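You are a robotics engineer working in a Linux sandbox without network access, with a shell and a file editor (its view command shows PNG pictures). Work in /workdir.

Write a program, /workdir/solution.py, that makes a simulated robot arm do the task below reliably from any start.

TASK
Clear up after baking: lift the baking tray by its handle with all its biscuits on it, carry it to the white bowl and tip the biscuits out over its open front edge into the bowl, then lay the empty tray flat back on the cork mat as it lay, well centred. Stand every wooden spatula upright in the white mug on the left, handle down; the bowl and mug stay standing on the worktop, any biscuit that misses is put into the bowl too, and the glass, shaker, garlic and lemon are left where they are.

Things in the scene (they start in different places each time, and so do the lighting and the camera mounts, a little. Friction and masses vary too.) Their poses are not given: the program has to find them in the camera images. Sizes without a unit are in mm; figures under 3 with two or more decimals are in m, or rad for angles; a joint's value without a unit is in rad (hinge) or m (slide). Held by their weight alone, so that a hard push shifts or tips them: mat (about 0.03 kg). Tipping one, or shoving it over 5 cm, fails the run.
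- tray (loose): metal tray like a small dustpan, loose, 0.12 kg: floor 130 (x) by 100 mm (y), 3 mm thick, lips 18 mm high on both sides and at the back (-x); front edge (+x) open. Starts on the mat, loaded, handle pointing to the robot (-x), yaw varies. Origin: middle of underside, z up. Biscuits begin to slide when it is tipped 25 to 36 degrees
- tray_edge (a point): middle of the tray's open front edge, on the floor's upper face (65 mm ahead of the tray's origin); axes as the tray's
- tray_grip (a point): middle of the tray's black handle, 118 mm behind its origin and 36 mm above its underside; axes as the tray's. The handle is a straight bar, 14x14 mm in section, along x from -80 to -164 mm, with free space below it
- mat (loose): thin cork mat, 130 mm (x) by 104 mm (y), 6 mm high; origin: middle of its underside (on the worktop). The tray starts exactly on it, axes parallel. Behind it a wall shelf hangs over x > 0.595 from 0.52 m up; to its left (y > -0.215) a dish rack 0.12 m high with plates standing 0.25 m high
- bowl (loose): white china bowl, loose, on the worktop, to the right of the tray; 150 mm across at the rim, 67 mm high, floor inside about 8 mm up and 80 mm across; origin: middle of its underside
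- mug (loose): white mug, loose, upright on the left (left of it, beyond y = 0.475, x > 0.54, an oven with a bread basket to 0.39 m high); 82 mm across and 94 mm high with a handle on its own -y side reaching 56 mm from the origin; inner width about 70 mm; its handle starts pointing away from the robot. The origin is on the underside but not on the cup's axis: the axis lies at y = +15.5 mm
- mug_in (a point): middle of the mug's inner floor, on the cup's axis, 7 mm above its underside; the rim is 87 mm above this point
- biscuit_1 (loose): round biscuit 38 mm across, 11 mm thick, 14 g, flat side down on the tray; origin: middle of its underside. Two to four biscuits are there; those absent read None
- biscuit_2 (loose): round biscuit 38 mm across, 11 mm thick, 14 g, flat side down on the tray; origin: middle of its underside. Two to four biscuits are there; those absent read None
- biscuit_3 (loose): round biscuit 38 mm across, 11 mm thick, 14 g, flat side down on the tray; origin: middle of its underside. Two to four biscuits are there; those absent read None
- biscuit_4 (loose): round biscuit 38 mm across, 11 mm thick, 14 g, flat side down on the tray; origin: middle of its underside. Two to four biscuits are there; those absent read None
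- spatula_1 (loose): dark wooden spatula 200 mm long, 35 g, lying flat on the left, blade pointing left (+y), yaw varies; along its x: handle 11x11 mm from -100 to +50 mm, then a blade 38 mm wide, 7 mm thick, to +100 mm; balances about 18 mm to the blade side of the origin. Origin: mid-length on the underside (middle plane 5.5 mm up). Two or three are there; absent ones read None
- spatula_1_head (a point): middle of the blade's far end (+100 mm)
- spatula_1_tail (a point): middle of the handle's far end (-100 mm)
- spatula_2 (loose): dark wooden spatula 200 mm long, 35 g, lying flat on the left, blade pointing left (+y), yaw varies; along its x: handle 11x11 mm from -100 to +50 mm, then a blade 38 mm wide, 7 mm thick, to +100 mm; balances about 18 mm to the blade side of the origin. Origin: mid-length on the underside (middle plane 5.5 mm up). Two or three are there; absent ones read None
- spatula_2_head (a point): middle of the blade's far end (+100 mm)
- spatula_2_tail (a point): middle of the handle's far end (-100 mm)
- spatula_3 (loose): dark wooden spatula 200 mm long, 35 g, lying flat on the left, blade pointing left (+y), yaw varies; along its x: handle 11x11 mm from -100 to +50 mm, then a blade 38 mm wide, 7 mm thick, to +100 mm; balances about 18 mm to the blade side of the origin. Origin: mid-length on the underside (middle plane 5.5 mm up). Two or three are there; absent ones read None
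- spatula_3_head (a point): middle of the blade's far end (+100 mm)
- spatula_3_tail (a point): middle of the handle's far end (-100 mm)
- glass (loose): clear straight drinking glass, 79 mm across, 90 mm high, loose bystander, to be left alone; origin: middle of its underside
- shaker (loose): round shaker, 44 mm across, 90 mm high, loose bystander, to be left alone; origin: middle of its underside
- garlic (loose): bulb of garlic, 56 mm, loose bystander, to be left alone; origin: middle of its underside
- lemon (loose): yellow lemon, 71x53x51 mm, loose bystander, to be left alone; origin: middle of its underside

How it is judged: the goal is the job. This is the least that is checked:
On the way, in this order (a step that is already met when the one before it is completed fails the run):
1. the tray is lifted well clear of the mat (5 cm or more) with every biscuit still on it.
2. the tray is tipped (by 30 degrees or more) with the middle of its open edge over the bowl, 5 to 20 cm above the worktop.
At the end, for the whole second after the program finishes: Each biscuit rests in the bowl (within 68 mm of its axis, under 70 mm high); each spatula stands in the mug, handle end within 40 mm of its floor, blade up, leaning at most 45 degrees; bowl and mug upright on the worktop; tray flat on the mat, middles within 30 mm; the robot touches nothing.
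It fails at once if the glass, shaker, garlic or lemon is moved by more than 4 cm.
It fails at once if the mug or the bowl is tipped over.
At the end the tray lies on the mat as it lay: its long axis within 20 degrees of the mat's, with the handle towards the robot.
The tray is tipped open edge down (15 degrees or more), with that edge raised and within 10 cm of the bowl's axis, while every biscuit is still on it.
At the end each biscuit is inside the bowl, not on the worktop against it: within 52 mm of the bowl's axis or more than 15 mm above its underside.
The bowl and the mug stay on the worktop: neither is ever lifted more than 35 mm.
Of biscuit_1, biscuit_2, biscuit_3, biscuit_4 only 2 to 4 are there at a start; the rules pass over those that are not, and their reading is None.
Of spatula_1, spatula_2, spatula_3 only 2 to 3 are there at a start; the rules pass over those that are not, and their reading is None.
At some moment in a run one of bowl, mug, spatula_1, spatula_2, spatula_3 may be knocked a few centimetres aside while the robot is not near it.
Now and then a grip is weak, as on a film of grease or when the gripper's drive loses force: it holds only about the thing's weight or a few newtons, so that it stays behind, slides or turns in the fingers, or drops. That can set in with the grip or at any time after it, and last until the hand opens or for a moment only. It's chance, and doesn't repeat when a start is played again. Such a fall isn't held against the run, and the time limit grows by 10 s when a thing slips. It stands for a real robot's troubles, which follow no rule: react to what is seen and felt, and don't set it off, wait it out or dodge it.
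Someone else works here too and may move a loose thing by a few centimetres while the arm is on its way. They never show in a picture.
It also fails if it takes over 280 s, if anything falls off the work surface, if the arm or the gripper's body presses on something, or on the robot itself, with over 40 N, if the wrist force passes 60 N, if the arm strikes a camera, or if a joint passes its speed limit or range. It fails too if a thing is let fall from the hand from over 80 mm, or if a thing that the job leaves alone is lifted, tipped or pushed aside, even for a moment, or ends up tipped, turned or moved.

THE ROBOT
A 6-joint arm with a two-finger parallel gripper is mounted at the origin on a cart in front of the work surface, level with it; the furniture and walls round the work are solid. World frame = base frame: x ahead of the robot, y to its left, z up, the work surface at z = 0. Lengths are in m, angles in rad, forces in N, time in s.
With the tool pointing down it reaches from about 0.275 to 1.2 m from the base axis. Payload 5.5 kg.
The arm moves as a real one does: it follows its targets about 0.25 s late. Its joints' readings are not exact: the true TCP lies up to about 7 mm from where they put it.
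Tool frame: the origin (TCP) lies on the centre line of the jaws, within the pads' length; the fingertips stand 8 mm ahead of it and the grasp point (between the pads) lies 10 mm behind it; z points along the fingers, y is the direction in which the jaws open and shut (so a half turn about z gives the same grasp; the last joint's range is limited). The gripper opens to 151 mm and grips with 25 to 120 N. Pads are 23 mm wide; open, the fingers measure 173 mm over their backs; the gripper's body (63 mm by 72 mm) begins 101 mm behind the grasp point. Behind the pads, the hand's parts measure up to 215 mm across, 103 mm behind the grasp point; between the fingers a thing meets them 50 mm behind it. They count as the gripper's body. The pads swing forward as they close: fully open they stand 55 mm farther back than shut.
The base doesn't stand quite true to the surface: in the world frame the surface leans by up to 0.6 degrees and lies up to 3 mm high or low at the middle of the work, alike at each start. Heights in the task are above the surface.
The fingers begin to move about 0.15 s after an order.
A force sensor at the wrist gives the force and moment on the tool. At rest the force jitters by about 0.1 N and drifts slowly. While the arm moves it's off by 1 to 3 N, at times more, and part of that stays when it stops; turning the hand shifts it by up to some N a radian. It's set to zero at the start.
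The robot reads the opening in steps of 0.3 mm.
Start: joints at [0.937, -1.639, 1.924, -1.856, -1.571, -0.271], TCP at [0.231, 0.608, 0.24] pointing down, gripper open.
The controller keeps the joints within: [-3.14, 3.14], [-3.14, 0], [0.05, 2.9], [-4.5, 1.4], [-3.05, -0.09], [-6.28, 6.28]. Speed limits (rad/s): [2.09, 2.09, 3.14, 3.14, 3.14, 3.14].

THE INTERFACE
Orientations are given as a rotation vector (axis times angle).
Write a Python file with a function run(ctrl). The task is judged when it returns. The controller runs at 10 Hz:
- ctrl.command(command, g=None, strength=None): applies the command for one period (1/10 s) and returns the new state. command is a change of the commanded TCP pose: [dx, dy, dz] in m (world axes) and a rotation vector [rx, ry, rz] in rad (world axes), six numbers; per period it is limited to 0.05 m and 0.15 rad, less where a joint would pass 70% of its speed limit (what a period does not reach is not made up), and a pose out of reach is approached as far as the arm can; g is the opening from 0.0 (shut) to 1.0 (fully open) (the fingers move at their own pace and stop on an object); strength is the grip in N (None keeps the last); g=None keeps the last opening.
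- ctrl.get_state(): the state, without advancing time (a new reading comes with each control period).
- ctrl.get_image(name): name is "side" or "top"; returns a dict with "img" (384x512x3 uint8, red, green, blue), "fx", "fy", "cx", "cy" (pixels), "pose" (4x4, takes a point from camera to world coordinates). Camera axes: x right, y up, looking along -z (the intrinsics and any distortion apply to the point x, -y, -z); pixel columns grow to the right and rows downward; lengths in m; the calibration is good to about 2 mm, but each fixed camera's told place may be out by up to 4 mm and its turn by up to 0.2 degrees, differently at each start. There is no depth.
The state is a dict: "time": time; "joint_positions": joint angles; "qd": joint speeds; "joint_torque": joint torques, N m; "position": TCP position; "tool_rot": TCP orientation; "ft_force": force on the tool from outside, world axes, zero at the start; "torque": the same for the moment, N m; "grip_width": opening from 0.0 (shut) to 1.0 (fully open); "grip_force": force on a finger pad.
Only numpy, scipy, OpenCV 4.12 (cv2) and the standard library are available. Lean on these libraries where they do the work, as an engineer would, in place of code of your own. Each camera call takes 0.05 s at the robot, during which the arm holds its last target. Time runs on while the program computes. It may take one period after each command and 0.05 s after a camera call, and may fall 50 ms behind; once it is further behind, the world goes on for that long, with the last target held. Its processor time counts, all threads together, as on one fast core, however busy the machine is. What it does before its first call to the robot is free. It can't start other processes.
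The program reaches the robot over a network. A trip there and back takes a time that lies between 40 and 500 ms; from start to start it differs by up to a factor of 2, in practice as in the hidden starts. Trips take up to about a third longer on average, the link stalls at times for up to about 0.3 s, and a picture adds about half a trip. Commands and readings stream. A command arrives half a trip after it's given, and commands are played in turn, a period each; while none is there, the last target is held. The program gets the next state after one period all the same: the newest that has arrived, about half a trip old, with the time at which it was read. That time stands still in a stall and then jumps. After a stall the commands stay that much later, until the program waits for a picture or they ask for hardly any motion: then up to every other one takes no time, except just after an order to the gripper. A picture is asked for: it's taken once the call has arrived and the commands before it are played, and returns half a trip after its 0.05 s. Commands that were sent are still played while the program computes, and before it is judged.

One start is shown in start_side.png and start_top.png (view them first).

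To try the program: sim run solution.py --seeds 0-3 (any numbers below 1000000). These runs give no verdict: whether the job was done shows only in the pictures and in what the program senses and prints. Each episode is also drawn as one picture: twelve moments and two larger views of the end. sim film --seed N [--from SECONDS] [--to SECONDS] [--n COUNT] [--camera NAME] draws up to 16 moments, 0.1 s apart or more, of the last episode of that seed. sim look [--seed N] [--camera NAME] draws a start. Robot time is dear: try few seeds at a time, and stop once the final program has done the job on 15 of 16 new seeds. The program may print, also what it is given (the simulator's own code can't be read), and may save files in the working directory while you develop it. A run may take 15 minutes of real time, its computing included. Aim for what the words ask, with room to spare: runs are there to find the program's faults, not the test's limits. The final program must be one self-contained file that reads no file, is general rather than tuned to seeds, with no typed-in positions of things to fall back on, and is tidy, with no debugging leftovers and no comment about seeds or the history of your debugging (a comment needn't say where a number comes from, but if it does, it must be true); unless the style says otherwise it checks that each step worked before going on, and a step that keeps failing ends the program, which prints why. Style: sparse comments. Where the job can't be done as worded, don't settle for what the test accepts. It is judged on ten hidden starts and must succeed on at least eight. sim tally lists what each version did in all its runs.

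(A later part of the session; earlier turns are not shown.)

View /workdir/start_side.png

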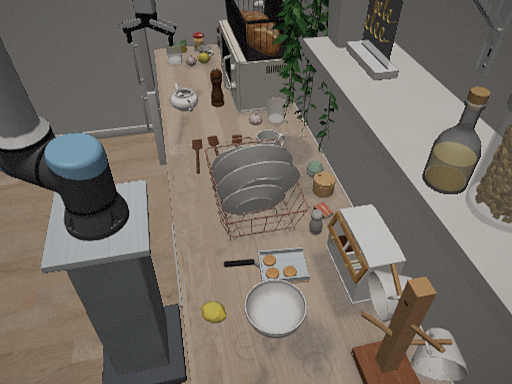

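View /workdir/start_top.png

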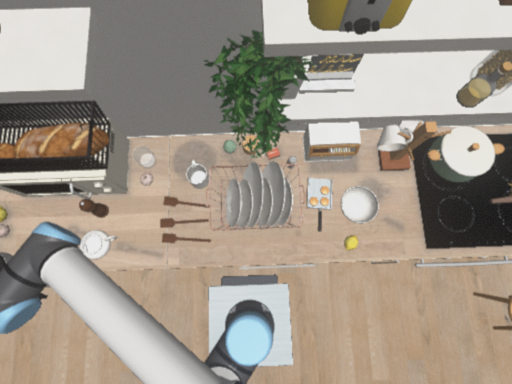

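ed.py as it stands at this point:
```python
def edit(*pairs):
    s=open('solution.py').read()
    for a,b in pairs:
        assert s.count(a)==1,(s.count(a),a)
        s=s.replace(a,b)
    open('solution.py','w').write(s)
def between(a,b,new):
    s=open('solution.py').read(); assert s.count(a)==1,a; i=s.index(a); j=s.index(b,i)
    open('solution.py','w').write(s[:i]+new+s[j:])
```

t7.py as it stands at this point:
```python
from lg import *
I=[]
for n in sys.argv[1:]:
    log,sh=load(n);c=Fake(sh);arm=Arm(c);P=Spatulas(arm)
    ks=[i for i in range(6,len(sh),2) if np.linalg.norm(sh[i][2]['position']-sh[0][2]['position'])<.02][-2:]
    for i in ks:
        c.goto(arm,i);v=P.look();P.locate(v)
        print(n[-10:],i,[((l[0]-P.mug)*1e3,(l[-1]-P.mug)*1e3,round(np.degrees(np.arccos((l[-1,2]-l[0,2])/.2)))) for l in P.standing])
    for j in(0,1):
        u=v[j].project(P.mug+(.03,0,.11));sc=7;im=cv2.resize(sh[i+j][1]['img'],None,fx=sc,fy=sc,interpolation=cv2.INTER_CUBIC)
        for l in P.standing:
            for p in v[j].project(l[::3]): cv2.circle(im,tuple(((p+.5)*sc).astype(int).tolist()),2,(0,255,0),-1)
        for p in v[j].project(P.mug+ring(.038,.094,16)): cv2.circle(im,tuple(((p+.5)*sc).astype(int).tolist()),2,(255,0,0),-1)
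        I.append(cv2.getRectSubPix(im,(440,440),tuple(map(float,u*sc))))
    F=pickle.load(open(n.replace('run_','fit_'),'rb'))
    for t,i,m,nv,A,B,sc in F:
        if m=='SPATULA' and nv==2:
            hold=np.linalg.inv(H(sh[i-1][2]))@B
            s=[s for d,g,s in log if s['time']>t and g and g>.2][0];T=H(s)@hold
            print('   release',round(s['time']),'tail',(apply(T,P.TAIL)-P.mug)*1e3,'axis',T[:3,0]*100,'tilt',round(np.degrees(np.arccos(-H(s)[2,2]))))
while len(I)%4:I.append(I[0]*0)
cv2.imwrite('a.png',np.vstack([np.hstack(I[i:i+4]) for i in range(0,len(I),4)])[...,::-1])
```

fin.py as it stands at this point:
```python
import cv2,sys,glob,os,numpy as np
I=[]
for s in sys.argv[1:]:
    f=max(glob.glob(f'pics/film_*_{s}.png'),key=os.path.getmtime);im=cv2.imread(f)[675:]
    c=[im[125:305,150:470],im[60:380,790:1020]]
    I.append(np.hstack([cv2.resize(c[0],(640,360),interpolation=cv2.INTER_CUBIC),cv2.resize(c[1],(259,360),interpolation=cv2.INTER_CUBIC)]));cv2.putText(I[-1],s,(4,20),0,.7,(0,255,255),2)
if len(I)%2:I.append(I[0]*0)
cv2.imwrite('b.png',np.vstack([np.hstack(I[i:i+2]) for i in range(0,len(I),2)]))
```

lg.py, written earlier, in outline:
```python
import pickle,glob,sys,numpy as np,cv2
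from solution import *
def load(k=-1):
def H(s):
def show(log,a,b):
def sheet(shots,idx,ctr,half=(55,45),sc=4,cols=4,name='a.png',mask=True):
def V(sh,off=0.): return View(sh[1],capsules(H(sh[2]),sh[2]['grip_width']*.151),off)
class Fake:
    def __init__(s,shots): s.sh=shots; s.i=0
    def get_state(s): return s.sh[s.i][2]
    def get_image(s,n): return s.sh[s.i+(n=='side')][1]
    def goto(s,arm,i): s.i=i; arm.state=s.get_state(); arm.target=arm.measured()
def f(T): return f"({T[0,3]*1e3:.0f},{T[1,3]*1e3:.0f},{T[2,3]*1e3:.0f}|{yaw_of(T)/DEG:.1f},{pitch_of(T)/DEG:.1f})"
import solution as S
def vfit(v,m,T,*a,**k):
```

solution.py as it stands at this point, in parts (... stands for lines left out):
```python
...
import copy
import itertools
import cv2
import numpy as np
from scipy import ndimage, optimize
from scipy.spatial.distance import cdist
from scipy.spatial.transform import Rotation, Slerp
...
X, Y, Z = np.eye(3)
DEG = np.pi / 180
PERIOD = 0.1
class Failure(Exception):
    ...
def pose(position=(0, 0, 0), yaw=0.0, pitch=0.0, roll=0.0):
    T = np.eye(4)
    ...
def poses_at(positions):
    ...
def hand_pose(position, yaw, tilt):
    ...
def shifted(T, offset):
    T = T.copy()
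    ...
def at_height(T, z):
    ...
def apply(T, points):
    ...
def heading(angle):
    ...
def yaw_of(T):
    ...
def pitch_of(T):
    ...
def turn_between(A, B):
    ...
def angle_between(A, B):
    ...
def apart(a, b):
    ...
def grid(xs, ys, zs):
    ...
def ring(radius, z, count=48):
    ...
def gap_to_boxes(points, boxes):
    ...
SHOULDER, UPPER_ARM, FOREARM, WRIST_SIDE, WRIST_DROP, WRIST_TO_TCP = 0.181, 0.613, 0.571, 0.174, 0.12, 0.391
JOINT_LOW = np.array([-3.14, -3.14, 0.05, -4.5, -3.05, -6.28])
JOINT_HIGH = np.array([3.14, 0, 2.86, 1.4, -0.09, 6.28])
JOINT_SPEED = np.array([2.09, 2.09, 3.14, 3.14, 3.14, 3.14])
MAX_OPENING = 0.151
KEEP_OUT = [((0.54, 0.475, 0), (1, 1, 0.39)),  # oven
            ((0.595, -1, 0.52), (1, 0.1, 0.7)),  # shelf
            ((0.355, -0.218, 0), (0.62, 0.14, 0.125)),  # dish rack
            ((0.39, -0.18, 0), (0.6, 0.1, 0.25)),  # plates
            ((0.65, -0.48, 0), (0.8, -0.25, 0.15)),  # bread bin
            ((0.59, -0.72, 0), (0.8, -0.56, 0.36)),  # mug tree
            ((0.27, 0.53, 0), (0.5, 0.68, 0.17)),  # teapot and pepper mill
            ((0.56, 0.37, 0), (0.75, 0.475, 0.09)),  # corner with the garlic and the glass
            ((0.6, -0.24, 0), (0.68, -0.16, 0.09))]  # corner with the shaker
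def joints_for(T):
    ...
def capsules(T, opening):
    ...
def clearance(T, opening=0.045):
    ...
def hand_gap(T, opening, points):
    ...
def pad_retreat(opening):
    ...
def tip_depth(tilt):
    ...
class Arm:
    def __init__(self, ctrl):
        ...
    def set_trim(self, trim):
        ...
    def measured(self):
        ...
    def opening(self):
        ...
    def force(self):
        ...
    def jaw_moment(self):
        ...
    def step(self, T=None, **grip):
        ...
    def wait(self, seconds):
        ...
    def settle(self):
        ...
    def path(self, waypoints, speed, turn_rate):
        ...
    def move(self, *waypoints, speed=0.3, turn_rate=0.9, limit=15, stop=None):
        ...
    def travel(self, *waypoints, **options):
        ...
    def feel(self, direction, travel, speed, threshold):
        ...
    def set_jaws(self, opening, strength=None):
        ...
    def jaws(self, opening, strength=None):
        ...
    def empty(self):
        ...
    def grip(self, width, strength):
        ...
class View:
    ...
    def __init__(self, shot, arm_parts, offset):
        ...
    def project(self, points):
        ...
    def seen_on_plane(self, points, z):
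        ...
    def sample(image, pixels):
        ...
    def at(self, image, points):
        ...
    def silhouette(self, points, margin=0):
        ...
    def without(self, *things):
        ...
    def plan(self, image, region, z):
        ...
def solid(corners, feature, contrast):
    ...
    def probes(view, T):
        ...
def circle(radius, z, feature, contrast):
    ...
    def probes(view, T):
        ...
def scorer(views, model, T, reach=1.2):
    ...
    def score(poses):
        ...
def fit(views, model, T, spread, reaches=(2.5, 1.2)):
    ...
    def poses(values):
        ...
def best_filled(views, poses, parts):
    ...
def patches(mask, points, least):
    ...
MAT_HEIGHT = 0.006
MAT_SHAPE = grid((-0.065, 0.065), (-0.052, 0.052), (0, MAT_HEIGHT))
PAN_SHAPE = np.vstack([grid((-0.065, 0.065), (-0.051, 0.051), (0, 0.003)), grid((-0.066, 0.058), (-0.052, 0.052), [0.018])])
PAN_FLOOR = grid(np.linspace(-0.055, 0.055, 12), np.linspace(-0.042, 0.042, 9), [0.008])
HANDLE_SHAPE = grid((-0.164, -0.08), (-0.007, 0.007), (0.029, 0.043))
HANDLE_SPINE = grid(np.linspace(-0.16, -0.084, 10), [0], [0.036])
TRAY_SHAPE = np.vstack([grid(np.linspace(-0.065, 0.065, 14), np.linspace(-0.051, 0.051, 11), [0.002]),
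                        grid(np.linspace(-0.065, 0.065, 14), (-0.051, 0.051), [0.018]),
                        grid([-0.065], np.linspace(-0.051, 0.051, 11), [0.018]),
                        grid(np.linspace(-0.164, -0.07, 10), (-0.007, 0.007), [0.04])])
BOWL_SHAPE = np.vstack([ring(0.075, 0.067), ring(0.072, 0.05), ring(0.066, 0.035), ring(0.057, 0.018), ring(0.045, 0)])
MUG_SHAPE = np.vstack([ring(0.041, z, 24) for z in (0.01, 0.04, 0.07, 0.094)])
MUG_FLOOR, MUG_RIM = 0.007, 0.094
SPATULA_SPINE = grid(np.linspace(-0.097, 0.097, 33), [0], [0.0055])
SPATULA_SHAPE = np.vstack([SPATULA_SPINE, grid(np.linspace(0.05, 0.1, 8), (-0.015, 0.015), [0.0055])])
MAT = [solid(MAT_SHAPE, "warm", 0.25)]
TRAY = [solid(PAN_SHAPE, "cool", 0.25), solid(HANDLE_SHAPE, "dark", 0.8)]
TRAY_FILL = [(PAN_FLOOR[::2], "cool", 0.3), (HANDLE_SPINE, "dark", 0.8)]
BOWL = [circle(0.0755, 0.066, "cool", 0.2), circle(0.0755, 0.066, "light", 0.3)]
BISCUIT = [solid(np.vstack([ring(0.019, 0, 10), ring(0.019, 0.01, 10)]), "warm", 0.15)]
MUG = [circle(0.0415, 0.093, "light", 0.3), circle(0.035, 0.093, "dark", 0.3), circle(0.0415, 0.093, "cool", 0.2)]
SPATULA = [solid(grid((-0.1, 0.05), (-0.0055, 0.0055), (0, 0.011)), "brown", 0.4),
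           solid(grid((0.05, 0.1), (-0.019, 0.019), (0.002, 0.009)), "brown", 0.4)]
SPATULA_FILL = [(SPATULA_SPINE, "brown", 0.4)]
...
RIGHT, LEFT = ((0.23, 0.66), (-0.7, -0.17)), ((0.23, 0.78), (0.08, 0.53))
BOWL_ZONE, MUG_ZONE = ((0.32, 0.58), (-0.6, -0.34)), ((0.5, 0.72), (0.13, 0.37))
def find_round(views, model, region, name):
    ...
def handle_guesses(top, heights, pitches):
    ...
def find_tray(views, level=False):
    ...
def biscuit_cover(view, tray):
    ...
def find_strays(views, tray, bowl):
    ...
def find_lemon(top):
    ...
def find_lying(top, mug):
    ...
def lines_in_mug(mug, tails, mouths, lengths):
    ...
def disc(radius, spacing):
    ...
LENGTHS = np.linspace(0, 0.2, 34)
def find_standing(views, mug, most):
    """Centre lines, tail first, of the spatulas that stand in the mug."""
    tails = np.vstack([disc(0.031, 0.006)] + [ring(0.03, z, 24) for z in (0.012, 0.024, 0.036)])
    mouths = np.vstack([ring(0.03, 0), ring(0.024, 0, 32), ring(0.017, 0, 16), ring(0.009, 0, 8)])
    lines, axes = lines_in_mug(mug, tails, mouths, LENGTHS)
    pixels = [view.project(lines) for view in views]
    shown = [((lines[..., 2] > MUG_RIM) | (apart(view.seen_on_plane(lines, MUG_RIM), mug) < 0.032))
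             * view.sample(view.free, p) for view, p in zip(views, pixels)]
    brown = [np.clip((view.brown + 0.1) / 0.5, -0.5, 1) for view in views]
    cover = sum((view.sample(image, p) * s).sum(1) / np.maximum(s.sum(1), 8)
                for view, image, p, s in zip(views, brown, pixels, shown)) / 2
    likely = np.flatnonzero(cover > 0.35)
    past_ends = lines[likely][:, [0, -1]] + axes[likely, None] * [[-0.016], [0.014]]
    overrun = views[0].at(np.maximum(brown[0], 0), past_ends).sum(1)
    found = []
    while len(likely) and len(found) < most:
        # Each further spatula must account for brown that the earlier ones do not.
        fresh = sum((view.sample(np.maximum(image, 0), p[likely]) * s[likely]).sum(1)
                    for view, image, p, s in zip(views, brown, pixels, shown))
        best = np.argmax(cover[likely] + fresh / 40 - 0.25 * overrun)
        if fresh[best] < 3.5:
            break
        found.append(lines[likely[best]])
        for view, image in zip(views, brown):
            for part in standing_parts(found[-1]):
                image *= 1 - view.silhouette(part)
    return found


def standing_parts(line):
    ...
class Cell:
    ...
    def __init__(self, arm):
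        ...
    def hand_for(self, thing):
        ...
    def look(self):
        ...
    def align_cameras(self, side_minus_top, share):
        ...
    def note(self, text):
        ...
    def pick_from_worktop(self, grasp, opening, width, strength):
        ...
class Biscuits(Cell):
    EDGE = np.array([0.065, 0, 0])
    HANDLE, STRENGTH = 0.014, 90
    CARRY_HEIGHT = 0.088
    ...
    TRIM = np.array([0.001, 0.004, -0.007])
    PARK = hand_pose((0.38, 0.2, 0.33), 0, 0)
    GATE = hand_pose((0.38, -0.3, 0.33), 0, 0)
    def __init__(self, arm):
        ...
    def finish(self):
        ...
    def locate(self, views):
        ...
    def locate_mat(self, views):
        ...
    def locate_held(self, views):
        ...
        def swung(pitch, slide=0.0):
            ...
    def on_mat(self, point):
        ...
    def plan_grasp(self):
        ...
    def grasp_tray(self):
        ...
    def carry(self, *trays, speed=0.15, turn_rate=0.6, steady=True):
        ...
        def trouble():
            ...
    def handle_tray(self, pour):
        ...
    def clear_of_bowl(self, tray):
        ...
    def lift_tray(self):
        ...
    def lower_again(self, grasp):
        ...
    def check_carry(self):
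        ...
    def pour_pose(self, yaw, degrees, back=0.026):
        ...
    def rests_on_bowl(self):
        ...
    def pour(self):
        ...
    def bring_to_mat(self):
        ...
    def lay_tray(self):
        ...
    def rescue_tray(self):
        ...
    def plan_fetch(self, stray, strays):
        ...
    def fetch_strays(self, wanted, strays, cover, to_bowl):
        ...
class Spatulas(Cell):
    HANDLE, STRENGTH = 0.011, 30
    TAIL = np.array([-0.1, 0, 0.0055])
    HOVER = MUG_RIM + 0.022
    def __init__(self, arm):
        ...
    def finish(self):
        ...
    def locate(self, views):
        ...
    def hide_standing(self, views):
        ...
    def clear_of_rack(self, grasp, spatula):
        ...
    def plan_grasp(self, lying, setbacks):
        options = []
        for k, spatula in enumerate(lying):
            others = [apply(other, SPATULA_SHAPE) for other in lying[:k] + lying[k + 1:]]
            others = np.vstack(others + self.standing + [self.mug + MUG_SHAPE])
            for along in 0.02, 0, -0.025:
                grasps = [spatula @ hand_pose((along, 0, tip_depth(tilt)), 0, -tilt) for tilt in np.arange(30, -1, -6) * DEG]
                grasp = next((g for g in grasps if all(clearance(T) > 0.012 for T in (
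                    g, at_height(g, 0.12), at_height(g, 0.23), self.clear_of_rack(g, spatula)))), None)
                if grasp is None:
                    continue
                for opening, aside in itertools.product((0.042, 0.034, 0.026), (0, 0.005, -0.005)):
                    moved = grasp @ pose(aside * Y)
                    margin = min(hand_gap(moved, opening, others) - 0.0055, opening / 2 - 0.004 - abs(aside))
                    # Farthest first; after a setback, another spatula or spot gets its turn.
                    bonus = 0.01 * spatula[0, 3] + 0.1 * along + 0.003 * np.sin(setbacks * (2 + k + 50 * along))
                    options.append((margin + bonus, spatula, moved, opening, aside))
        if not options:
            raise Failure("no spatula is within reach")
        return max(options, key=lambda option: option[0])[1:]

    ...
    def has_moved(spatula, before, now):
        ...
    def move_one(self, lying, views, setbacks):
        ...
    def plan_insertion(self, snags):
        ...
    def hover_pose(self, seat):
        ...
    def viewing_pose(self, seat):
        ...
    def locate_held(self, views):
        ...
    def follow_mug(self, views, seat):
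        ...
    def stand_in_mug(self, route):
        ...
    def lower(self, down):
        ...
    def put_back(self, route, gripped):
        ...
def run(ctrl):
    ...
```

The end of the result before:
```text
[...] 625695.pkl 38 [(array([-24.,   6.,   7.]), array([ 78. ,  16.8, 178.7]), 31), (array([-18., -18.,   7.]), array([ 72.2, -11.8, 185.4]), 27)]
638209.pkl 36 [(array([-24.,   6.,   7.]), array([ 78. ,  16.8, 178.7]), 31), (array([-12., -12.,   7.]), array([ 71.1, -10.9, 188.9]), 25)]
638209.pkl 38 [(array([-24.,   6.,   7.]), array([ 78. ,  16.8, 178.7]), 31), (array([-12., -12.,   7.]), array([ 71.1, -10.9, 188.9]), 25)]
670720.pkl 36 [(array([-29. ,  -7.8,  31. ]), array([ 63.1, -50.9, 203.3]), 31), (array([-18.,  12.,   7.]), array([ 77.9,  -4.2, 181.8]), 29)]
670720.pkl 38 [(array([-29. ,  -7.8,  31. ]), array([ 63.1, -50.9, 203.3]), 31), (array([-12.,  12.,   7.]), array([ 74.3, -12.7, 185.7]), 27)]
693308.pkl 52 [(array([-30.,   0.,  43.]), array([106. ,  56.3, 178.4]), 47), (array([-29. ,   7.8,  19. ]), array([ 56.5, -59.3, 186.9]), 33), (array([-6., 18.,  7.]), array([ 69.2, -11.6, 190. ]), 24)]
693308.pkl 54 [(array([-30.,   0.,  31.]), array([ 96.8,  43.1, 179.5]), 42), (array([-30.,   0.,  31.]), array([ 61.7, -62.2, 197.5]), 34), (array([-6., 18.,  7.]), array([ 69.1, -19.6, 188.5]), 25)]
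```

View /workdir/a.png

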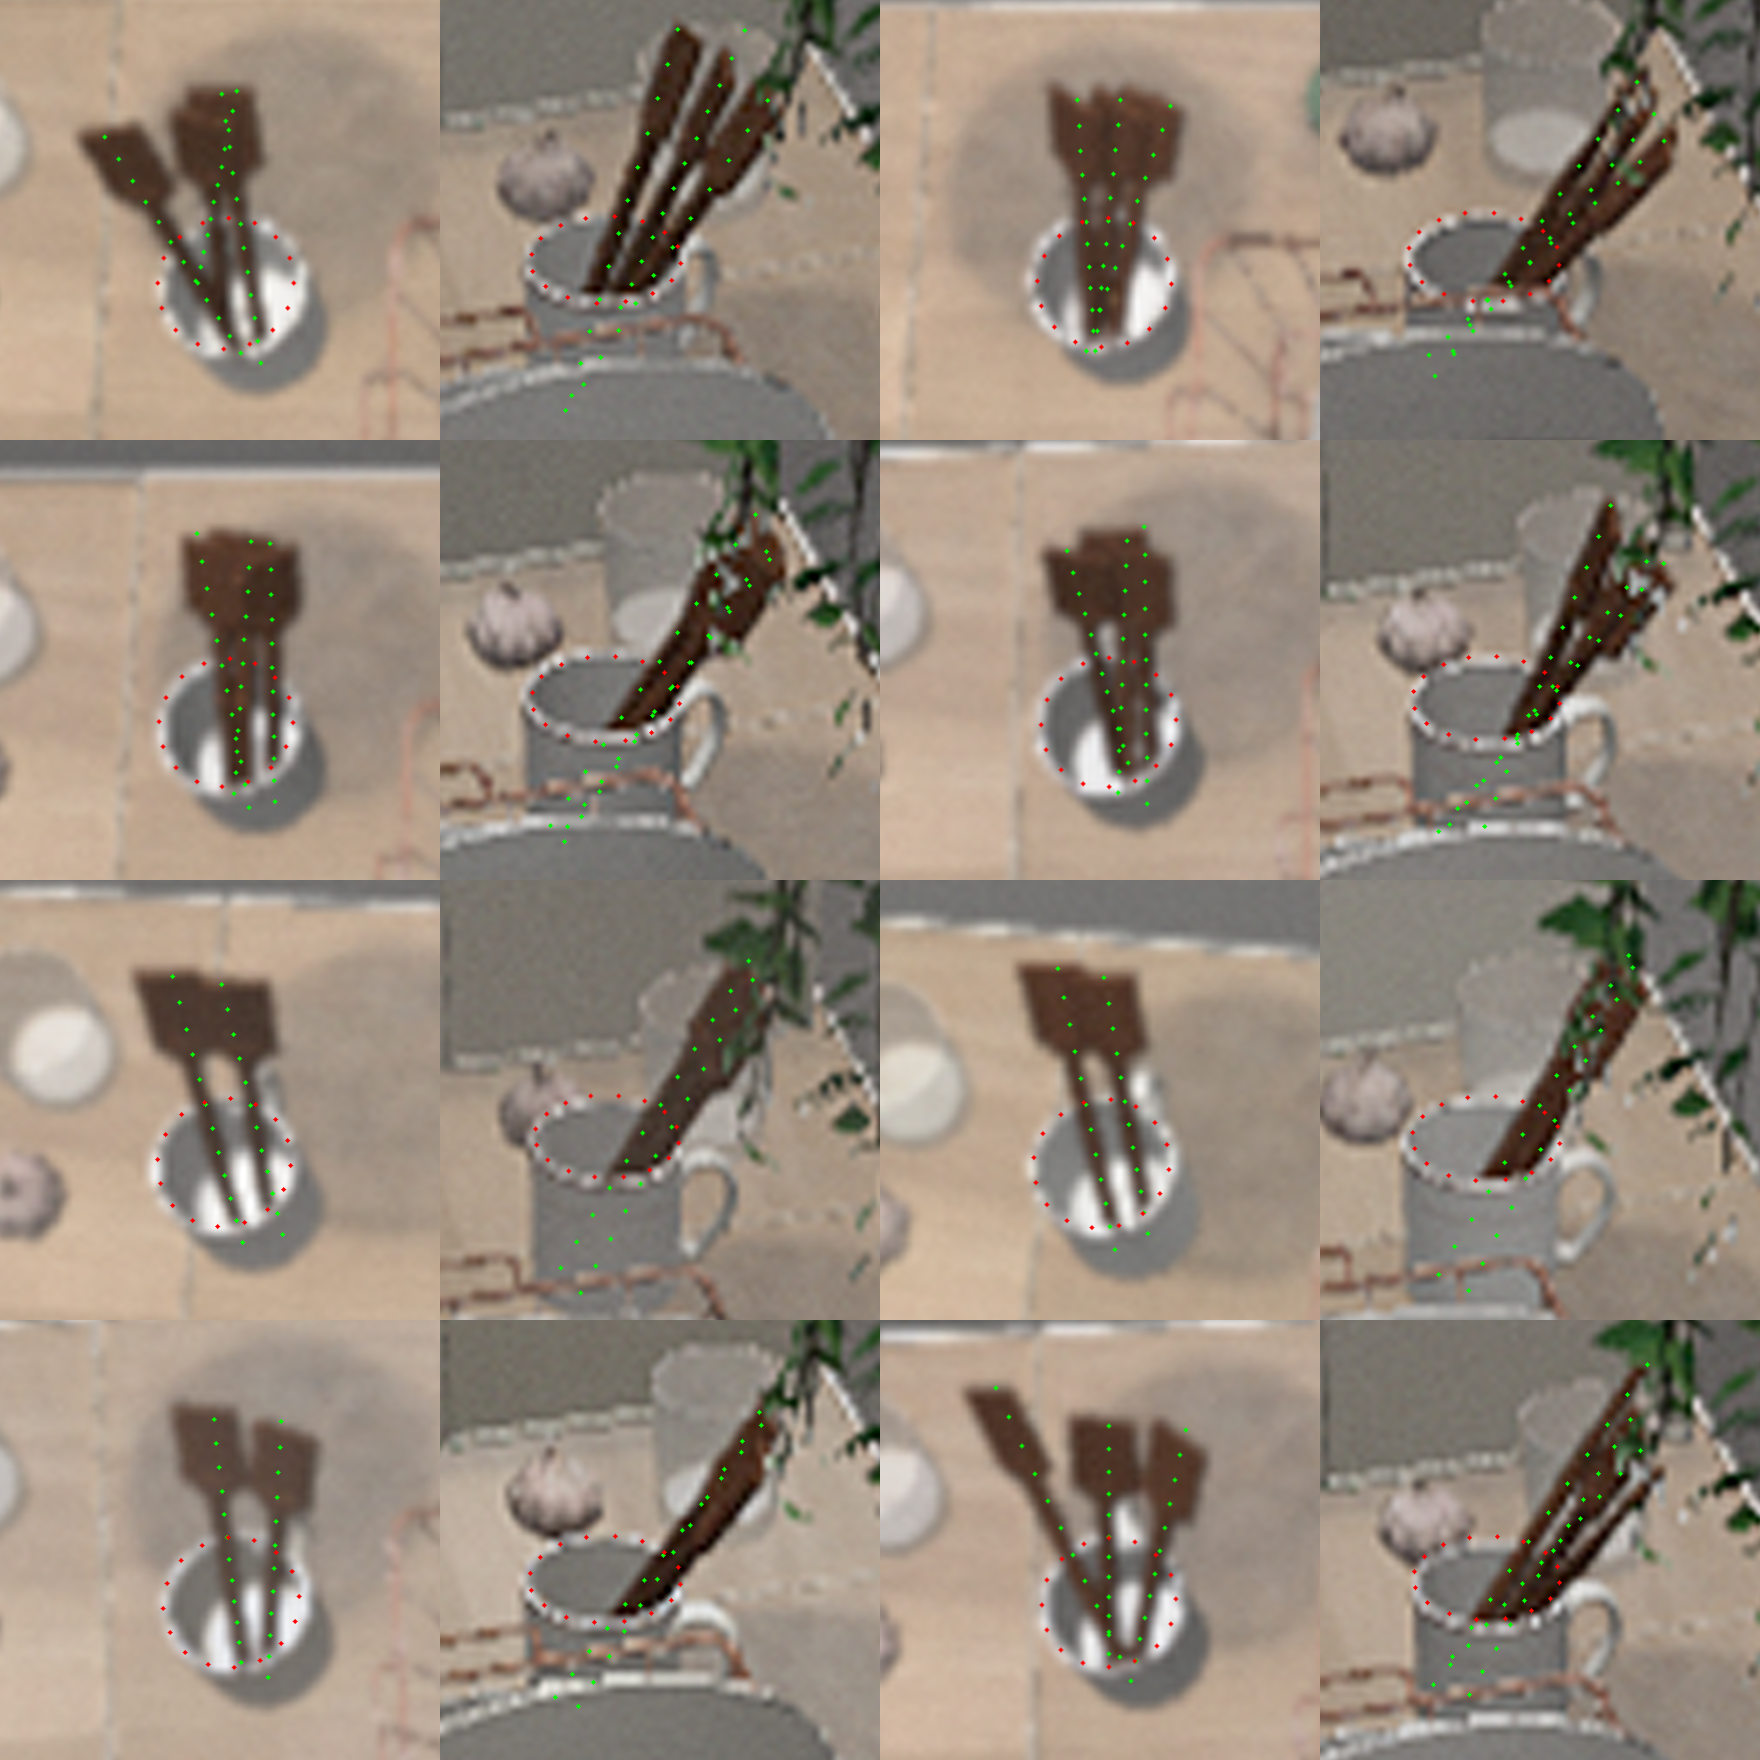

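```bash
cd /workdir; python3 - <<'E'
from ed import *
edit(("    likely = np.flatnonzero(cover > 0.35)\n","    supported = (lines[:, 0, 2] < 2 * MUG_FLOOR) | (axes[:, 2] < np.cos(30 * DEG))\n    likely = np.flatnonzero((cover > 0.35) & supported)\n"),
("for along in 0.02, 0, -0.025:","for along in 0.02, 0.006, 0.03:"),
("+ 0.1 * along + 0.003","- 0.1 * abs(along - 0.02) + 0.003"),
("(2 + k + 50 * along)","(2 + k + 100 * along)"))
E
python3 t7.py $(grep -o 'data/run.*' o) | grep -v release | cut -c1-260; sim run solution.py --seeds 200-207
```

```text
134592.pkl 24 [(array([-24.,  18.,   7.]), array([ 80.1,  -9.3, 175.6]), 33), (array([-18.,  12.,   7.]), array([ 65.8,   6.1, 188.5]), 25)]
134592.pkl 36 [(array([-18.,   6.,   7.]), array([ 51.3,  48. , 189.8]), 24), (array([-12.,  -6.,   7.]), array([ 73.2,  -9.7, 187.9]), 25), (array([-6., 12.,  7.]), array([ 66.3,  10.9, 193.5]), 21)]
069432.pkl 20 [(array([-24.,   6.,   7.]), array([ 73.5, -35. , 176.7]), 32), (array([-18.,  12.,   7.]), array([ 77.9, -12. , 180.9]), 30)]
069432.pkl 28 [(array([-21.2,  21.2,  19. ]), array([ 73.3, -45. , 182.4]), 35), (array([-18.,  18.,   7.]), array([ 74.8,   4.8, 183.7]), 28), (array([-18.,  18.,   7.]), array([ 77.1, -17.7, 179.3]), 31)]
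092790.pkl 24 [(array([-12.,  12.,   7.]), array([ 71.5, -28.3, 184.2]), 28), (array([-30.,   0.,  19.]), array([ 76.2,   0. , 188.5]), 32)]
092790.pkl 32 [(array([-18.,  12.,   7.]), array([ 75.2, -27.2, 179.6]), 30), (array([-30.,   0.,  19.]), array([ 76.2,   0. , 188.5]), 32), (array([-21.2, -21.2,  31. ]), array([ 78.2, -34.3, 204. ]), 30)]
067547.pkl 20 [(array([-18.,   0.,   7.]), array([ 74.4, -23.2, 182.8]), 28), (array([-18.,   6.,   7.]), array([ 61. , -48.8, 182.3]), 29)]
067547.pkl 28 [(array([0., 6., 7.]), array([ 64.7,   1.5, 196.2]), 19), (array([-29. ,  -7.8,  19. ]), array([ 81. , -37.2, 183.4]), 35), (array([-18.,  12.,   7.]), array([ 75.2, -27.2, 179.6]), 30)]
seed 200: ran (128.54 s, 2.51 s of it while the program computed)
  peaks (forces smoothed over 0.04 s; joint_speed as a share of its limit): {'wrist_N': 13.59, 'joint_speed': 0.39}
  printed:
     24.9 s: tray tipped
     43.2 s: biscuits in the bowl, tray on the mat (1 mm off centre)
     90.5 s: poor grip: 11 mm, 1 N
    126.2 s: 2 spatulas stand in the mug, leaning up to about 36 degrees
    126.2 s: biscuits in the bowl, tray on the mat (3 mm off centre)
seed 201: ran (175.07 s, 2.73 s of it while the program computed)
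  peaks (forces smoothed over 0.04 s; joint_speed as a share of its limit): {'wrist_N': 24.28, 'joint_speed': 0.39}; upsets: ['spatula_1 knocked at 9.4 s']
  printed:
     26.4 s: tray tipped
     45.0 s: biscuits in the bowl, tray on the mat (0 mm off centre)
    138.0 s: the spatula was stopped 88 mm up
    145.3 s: the spatula was stopped 87 mm up
    152.8 s: the spatula was stopped 85 mm up
    Stopped: only 2 of 3 spatulas can be seen in the mug
seed 202: ran (110.03 s, 1.83 s of it while the program computed)
  peaks (forces smoothed over 0.04 s; joint_speed as a share of its limit): {'wrist_N': 13.67, 'joint_speed': 0.39}; upsets: ['bowl knocked at 29.3 s']
  printed:
     25.0 s: tray tipped
     42.1 s: biscuits in the bowl, tray on the mat (1 mm off centre)
    107.7 s: 2 spatulas stand in the mug, leaning up to about 28 degrees
    107.7 s: biscuits in the bowl, tray on the mat (1 mm off centre)
seed 203: ran (147.78 s, 2.47 s of it while the program computed)
  peaks (forces smoothed over 0.04 s; joint_speed as a share of its limit): {'wrist_N': 16.74, 'joint_speed': 0.39}; upsets: ['spatula_3 knocked at 12.8 s']
  printed:
     25.7 s: tray tipped
     43.4 s: biscuits in the bowl, tray on the mat (1 mm off centre)
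    145.4 s: 3 spatulas stand in the mug, leaning up to about 29 degrees
    145.4 s: biscuits in the bowl, tray on the mat (2 mm off centre)
seed 204: ran (115.76 s, 2.08 s of it while the program computed)
  peaks (forces smoothed over 0.04 s; joint_speed as a share of its limit): {'wrist_N': 19.92, 'joint_speed': 0.39}; upsets: ['bowl knocked at 20.7 s']
  printed:
     25.8 s: tray tipped
     43.5 s: biscuits in the bowl, tray on the mat (1 mm off centre)
    113.2 s: 2 spatulas stand in the mug, leaning up to about 33 degrees
    113.2 s: biscuits in the bowl, tray on the mat (2 mm off centre)
seed 205: ran (117.87 s, 2.45 s of it while the program computed)
  peaks (forces smoothed over 0.04 s; joint_speed as a share of its limit): {'wrist_N': 26.3, 'joint_speed': 0.39}; upsets: ['bowl was moved 21 mm at 7.0 s', 'bowl knocked at 15.1 s']
  printed:
     28.9 s: tray tipped
     46.1 s: biscuits in the bowl, tray on the mat (1 mm off centre)
    115.4 s: 2 spatulas stand in the mug, leaning up to about 32 degrees
    115.4 s: biscuits in the bowl, tray on the mat (2 mm off centre)
seed 206: ran (159.34 s, 2.92 s of it while the program computed)
  peaks (forces smoothed over 0.04 s; joint_speed as a share of its limit): {'wrist_N': 23.27, 'joint_speed': 0.39}; upsets: ['bowl was moved 22 mm at 8.9 s', 'spatula_1 knocked at 52.0 s']
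  printed:
     13.1 s: poor grip on the tray: 14 mm, 7 N
     40.2 s: tray tipped
     57.8 s: biscuits in the bowl, tray on the mat (1 mm off centre)
    Stopped: only 2 of 3 spatulas can be seen in the mug
seed 207: ran (157.97 s, 2.65 s of it while the program computed)
  peaks (forces smoothed over 0.04 s; joint_speed as a share of its limit): {'wrist_N': 16.33, 'joint_speed': 0.39}; upsets: ['bowl was moved 16 mm at 6.5 s', 'spatula_2 knocked at 40.0 s']
  printed:
     12.6 s: poor grip on the tray: 14 mm, 4 N
     39.3 s: tray tipped
     57.1 s: biscuits in the bowl, tray on the mat (1 mm off centre)
    155.7 s: 3 spatulas stand in the mug, leaning up to about 29 degrees
    155.7 s: biscuits in the bowl, tray on the mat (2 mm off centre)
seed 200 drawn, picture: /workdir/pics/film_73_200.png
seed 201 drawn, picture: /workdir/pics/film_73_201.png
seed 202 drawn, picture: /workdir/pics/film_73_202.png
seed 203 drawn, picture: /workdir/pics/film_73_203.png
seed 204 drawn, picture: /workdir/pics/film_73_204.png
seed 205 drawn, picture: /workdir/pics/film_73_205.png
seed 206 drawn, picture: /workdir/pics/film_73_206.png
seed 207 drawn, picture: /workdir/pics/film_73_207.png
8 run
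```

```bash
cd /workdir; python3 fin.py 200 201 202 203 204 205 206 207; sim film --seed 201 --from 130 --to 172 --n 12 --camera top
```

View /workdir/b.png

```text
picture: /workdir/pics/part_3_201.png
```

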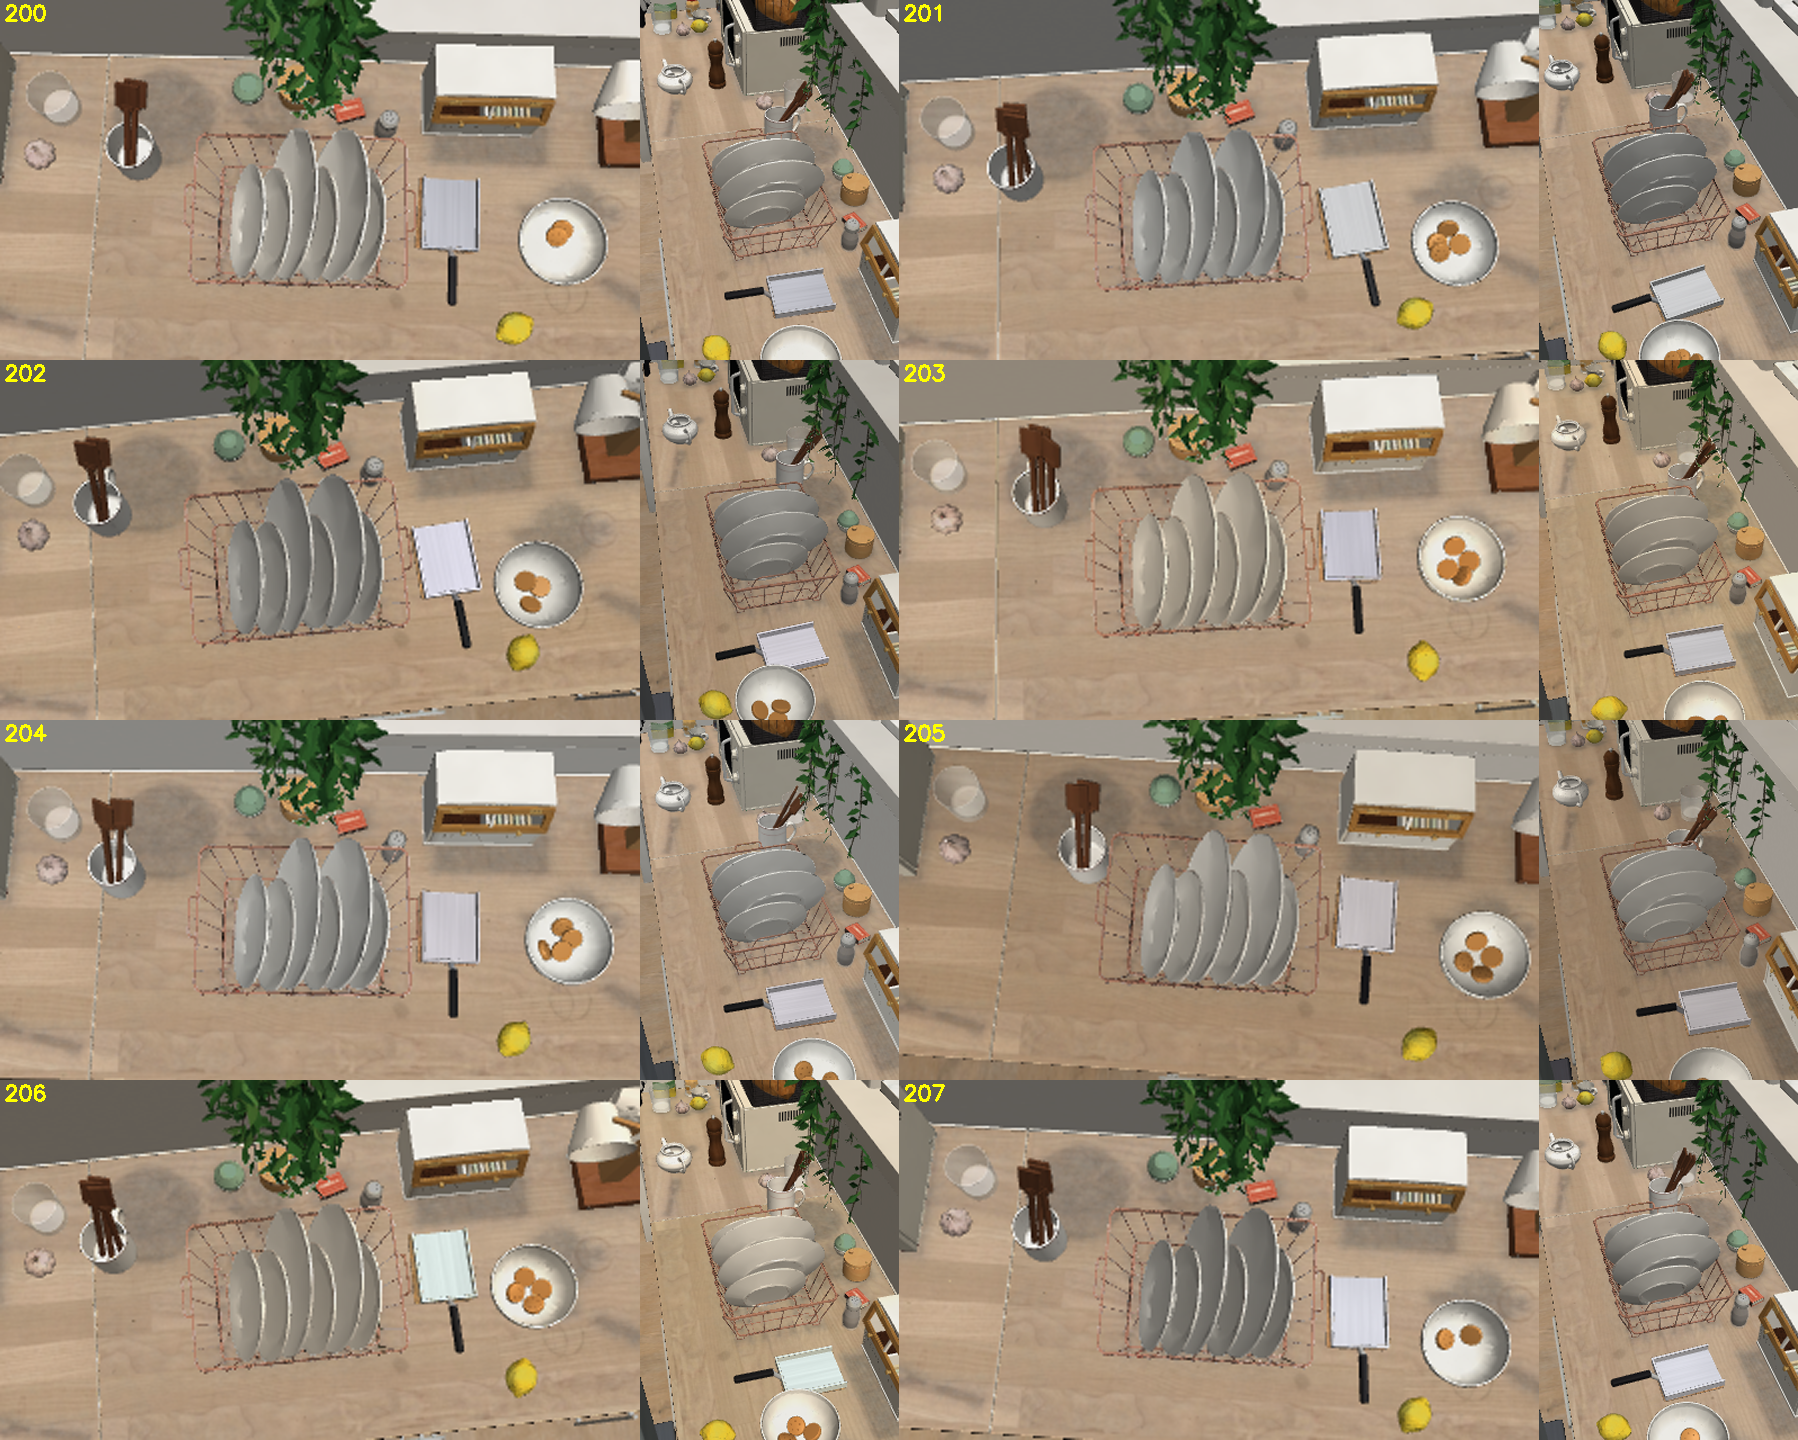

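```bash
cd /workdir; cat solution.py rec.py | sed '/^        biscuits.finish()/d' > dev.py; cat >> dev.py <<'E'
_pi=Spatulas.plan_insertion
def _p2(self,sn):
    T=_pi(self,sn)
    if T is not None:
        t=apply(T,self.TAIL)-self.mug; m=t+T[:3,0]*.087/T[2,0]
        print('   plan tail',(t[:2]*1e3).round(),'mouth',(m[:2]*1e3).round(),'standing',[((l[[0,17]]-self.mug)[:,:2]*1e3).round().tolist() for l in self.standing])
    return T
Spatulas.plan_insertion=_p2
E
sim run dev.py --seeds 201,206 | tee o; python3 t7.py $(grep -o 'data/run.*' o) | grep release; python3 -c "
from lg import *
n='$(grep -o 'data/run.*' o|head -1)';fits(n,['SPATULA','MUG']);log,sh=load(n)
sheet(sh,[i for i in range(len(sh)) if sh[i][2]['time']>50 and sh[i][2]['position'][2]>.15 and sh[i][2]['position'][0]>.5][:24],(.61,.26,.14),half=(36,36),cols=6,name='c.png')"
```

View /workdir/c.png

```text
seed 201: ran (128.32 s, 2.96 s of it while the program computed)
  peaks (forces smoothed over 0.04 s; joint_speed as a share of its limit): {'wrist_N': 24.89, 'joint_speed': 0.24}; upsets: ['spatula_1 knocked at 15.8 s']
  printed:
       plan tail [-16.   4.] mouth [16. -4.] standing []
       plan tail [ 0. 28.] mouth [12. 16.] standing [[[-30.0, 6.0], [26.0, -11.0]]]
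       plan tail [-12. -24.] mouth [  4. -24.] standing [[[-30.0, 6.0], [26.0, -11.0]], [[-12.0, 12.0], [32.0, 3.0]]]
     92.4 s: the spatula was stopped 86 mm up
       plan tail [-20. -16.] mouth [ -8. -20.] standing [[[-30.0, 6.0], [26.0, -11.0]], [[-12.0, 12.0], [32.0, 3.0]]]
    104.8 s: the spatula was stopped 39 mm up
       plan tail [ 0. 28.] mouth [12. 20.] standing [[[-30.0, 6.0], [26.0, -11.0]], [[-12.0, 12.0], [32.0, 3.0]]]
    126.1 s: 3 spatulas stand in the mug, leaning up to about 35 degrees
    data/run_1799225395208.pkl
seed 206: ran (103.82 s, 2.62 s of it while the program computed)
  peaks (forces smoothed over 0.04 s; joint_speed as a share of its limit): {'wrist_N': 14.22, 'joint_speed': 0.26}; upsets: ['spatula_1 knocked at 65.8 s']
  printed:
       plan tail [-16.   4.] mouth [16. -4.] standing []
       plan tail [ 0. 28.] mouth [12. 16.] standing [[[-24.0, 6.0], [24.0, -10.0]]]
       plan tail [4. 4.] mouth [20.  8.] standing [[[-30.0, 0.0], [27.0, -15.0]], [[0.0, 30.0], [-32.0, -17.0]]]
    Stopped: only 2 of 3 spatulas can be seen in the mug
    data/run_1799225353292.pkl
seed 201 drawn, picture: /workdir/pics/film_75_201.png
seed 206 drawn, picture: /workdir/pics/film_75_206.png
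2 run
   release 30 tail [-14.4   7.2   4.2] axis [34.5 -8.5 93.5] tilt 39
   release 64 tail [ 1.1 30.4  0.8] axis [ 13.7 -13.4  98.1] tilt 49
   release 120 tail [ 0.7 31.4 18.7] axis [14.1 -7.2 98.7] tilt 68
   release 120 tail [ 0.3 30.1 18.9] axis [14.3 -6.7 98.7] tilt 68
   release 120 tail [ 1.9 34.  17. ] axis [13.6 -9.  98.7] tilt 68
   release 29 tail [-32.1   4.4  11.2] axis [34.5 -8.5 93.5] tilt 47
   release 63 tail [-15.5  31.4  15.1] axis [ 13.7 -13.4  98.1] tilt 50
   release 96 tail [-6.3  5.9 19.4] axis [18.3  4.7 98.2] tilt 52
0.0 img2 MUG 1 (590,286,0|0.0,-0.0) -> (591,289,0|0.0,-0.0) 0.42
0.0 img2 MUG 1 (591,289,0|0.0,-0.0) -> (594,299,0|0.0,-0.0) 0.37
0.0 img2 SPATULA 1 (336,264,0|88.0,-0.0) -> (336,266,0|87.8,-0.0) 0.75
0.0 img2 SPATULA 1 (410,294,0|84.0,-0.0) -> (411,298,0|84.6,-0.0) 0.76
0.0 img2 SPATULA 1 (485,282,0|84.0,-0.0) -> (485,284,0|84.1,-0.0) 0.77
1.6 img4 MUG 2 (590,286,0|0.0,-0.0) -> (592,289,0|0.0,-0.0) 0.4
1.6 img4 SPATULA 1 (338,265,0|88.0,-0.0) -> (338,267,0|87.7,-0.0) 0.75
1.6 img4 SPATULA 1 (411,297,0|84.0,-0.0) -> (413,300,0|84.7,-0.0) 0.76
1.6 img4 SPATULA 1 (486,284,0|84.0,-0.0) -> (487,286,0|84.1,-0.0) 0.76
18.8 img8 MUG 2 (590,286,0|0.0,-0.0) -> (592,289,0|0.0,-0.0) 0.42
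18.8 img8 SPATULA 2 (655,272,207|-13.8,-69.2) -> (659,277,200|-15.9,-70.3) 0.71
20.5 img10 MUG 2 (590,286,0|0.0,-0.0) -> (591,286,0|0.0,-0.0) 0.42
35.7 img12 MUG 2 (590,286,0|0.0,-0.0) -> (592,288,0|0.0,-0.0) 0.39
35.7 img12 SPATULA 1 (350,239,0|82.0,-0.0) -> (352,242,0|83.2,-0.0) 0.76
35.7 img12 SPATULA 1 (486,284,0|84.0,-0.0) -> (487,286,0|84.0,-0.0) 0.76
53.0 img16 MUG 2 (590,286,0|0.0,-0.0) -> (592,288,0|0.0,-0.0) 0.4
53.0 img16 SPATULA 2 (600,325,218|-44.4,-78.9) -> (604,331,209|-51.3,-78.9) 0.81
55.1 img18 MUG 2 (590,286,0|0.0,-0.0) -> (592,287,0|0.0,-0.0) 0.38
70.0 img20 MUG 2 (590,292,0|0.0,-0.0) -> (591,288,0|0.0,-0.0) 0.4
70.0 img20 SPATULA 1 (486,284,0|84.0,-0.0) -> (487,287,0|84.1,-0.0) 0.76
87.4 img24 MUG 2 (590,292,0|0.0,-0.0) -> (591,288,0|0.0,-0.0) 0.39
87.4 img24 SPATULA 2 (597,301,218|0.5,-79.4) -> (600,306,209|-0.1,-80.1) 0.82
89.5 img26 MUG 2 (590,286,0|0.0,-0.0) -> (591,287,0|0.0,-0.0) 0.37
95.1 img28 MUG 2 (590,286,0|0.0,-0.0) -> (591,288,0|0.0,-0.0) 0.38
95.1 img28 SPATULA 2 (580,299,219|-18.2,-81.7) -> (579,298,219|-15.3,-81.6) 0.79
97.1 img30 MUG 2 (590,286,0|0.0,-0.0) -> (591,287,0|0.0,-0.0) 0.37
108.1 img32 MUG 2 (590,286,0|0.0,-0.0) -> (589,287,0|0.0,-0.0) 0.38
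108.1 img32 SPATULA 2 (599,333,219|-33.6,-80.6) -> (601,335,217|-41.1,-80.1) 0.81
110.2 img34 MUG 2 (590,286,0|0.0,-0.0) -> (589,286,0|0.0,-0.0) 0.36
126.1 img36 MUG 2 (590,292,0|0.0,-0.0) -> (590,289,0|0.0,-0.0) 0.33
```

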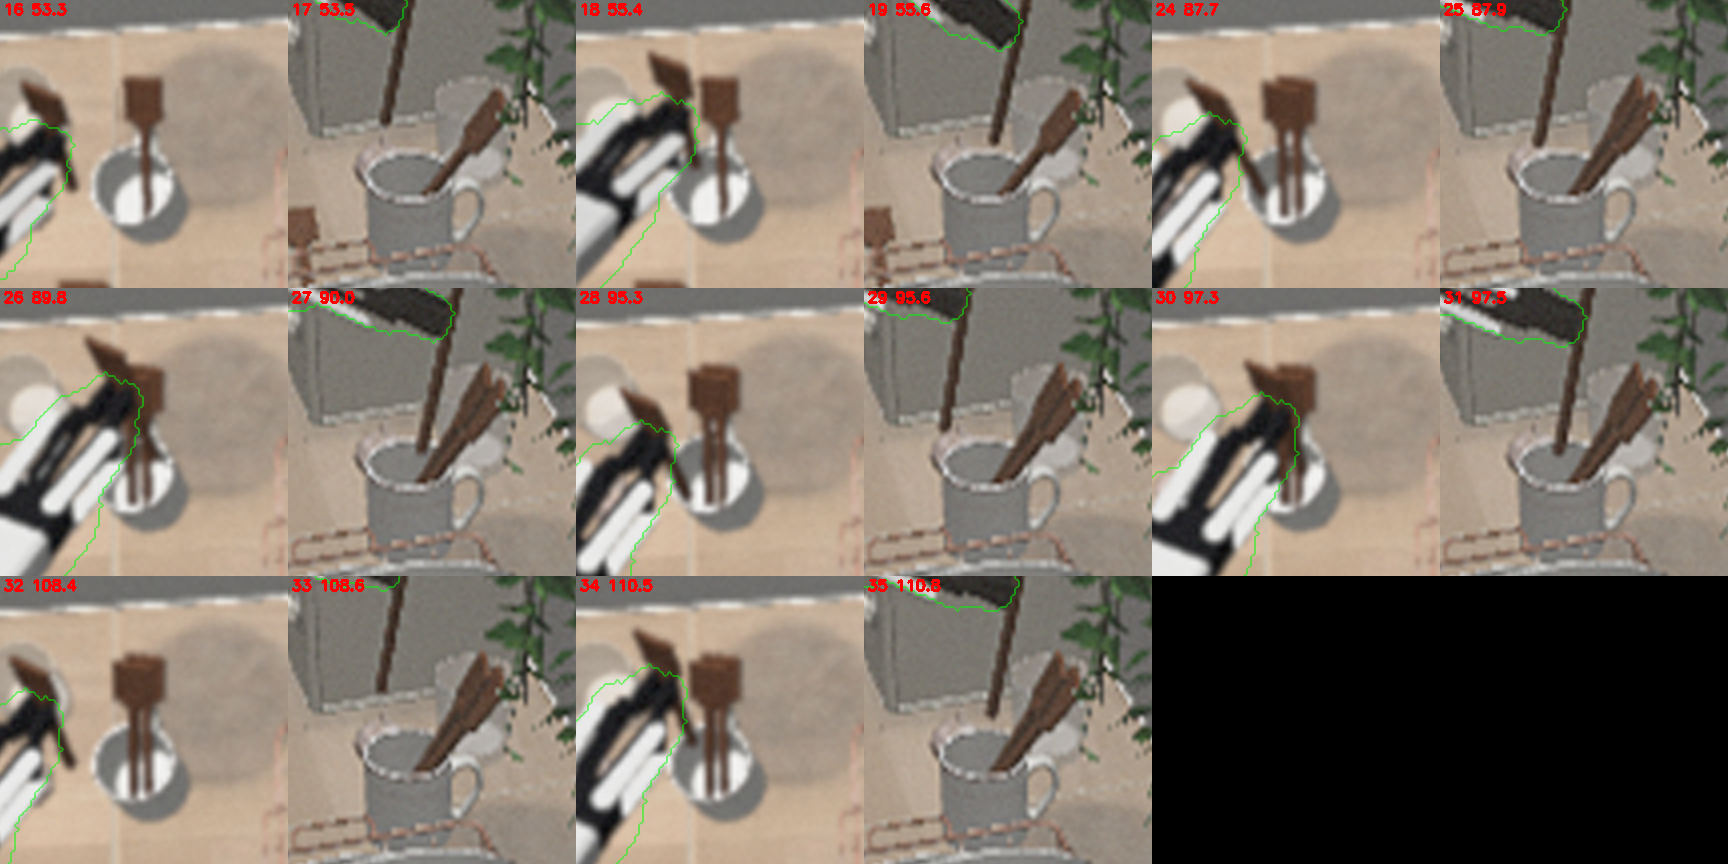

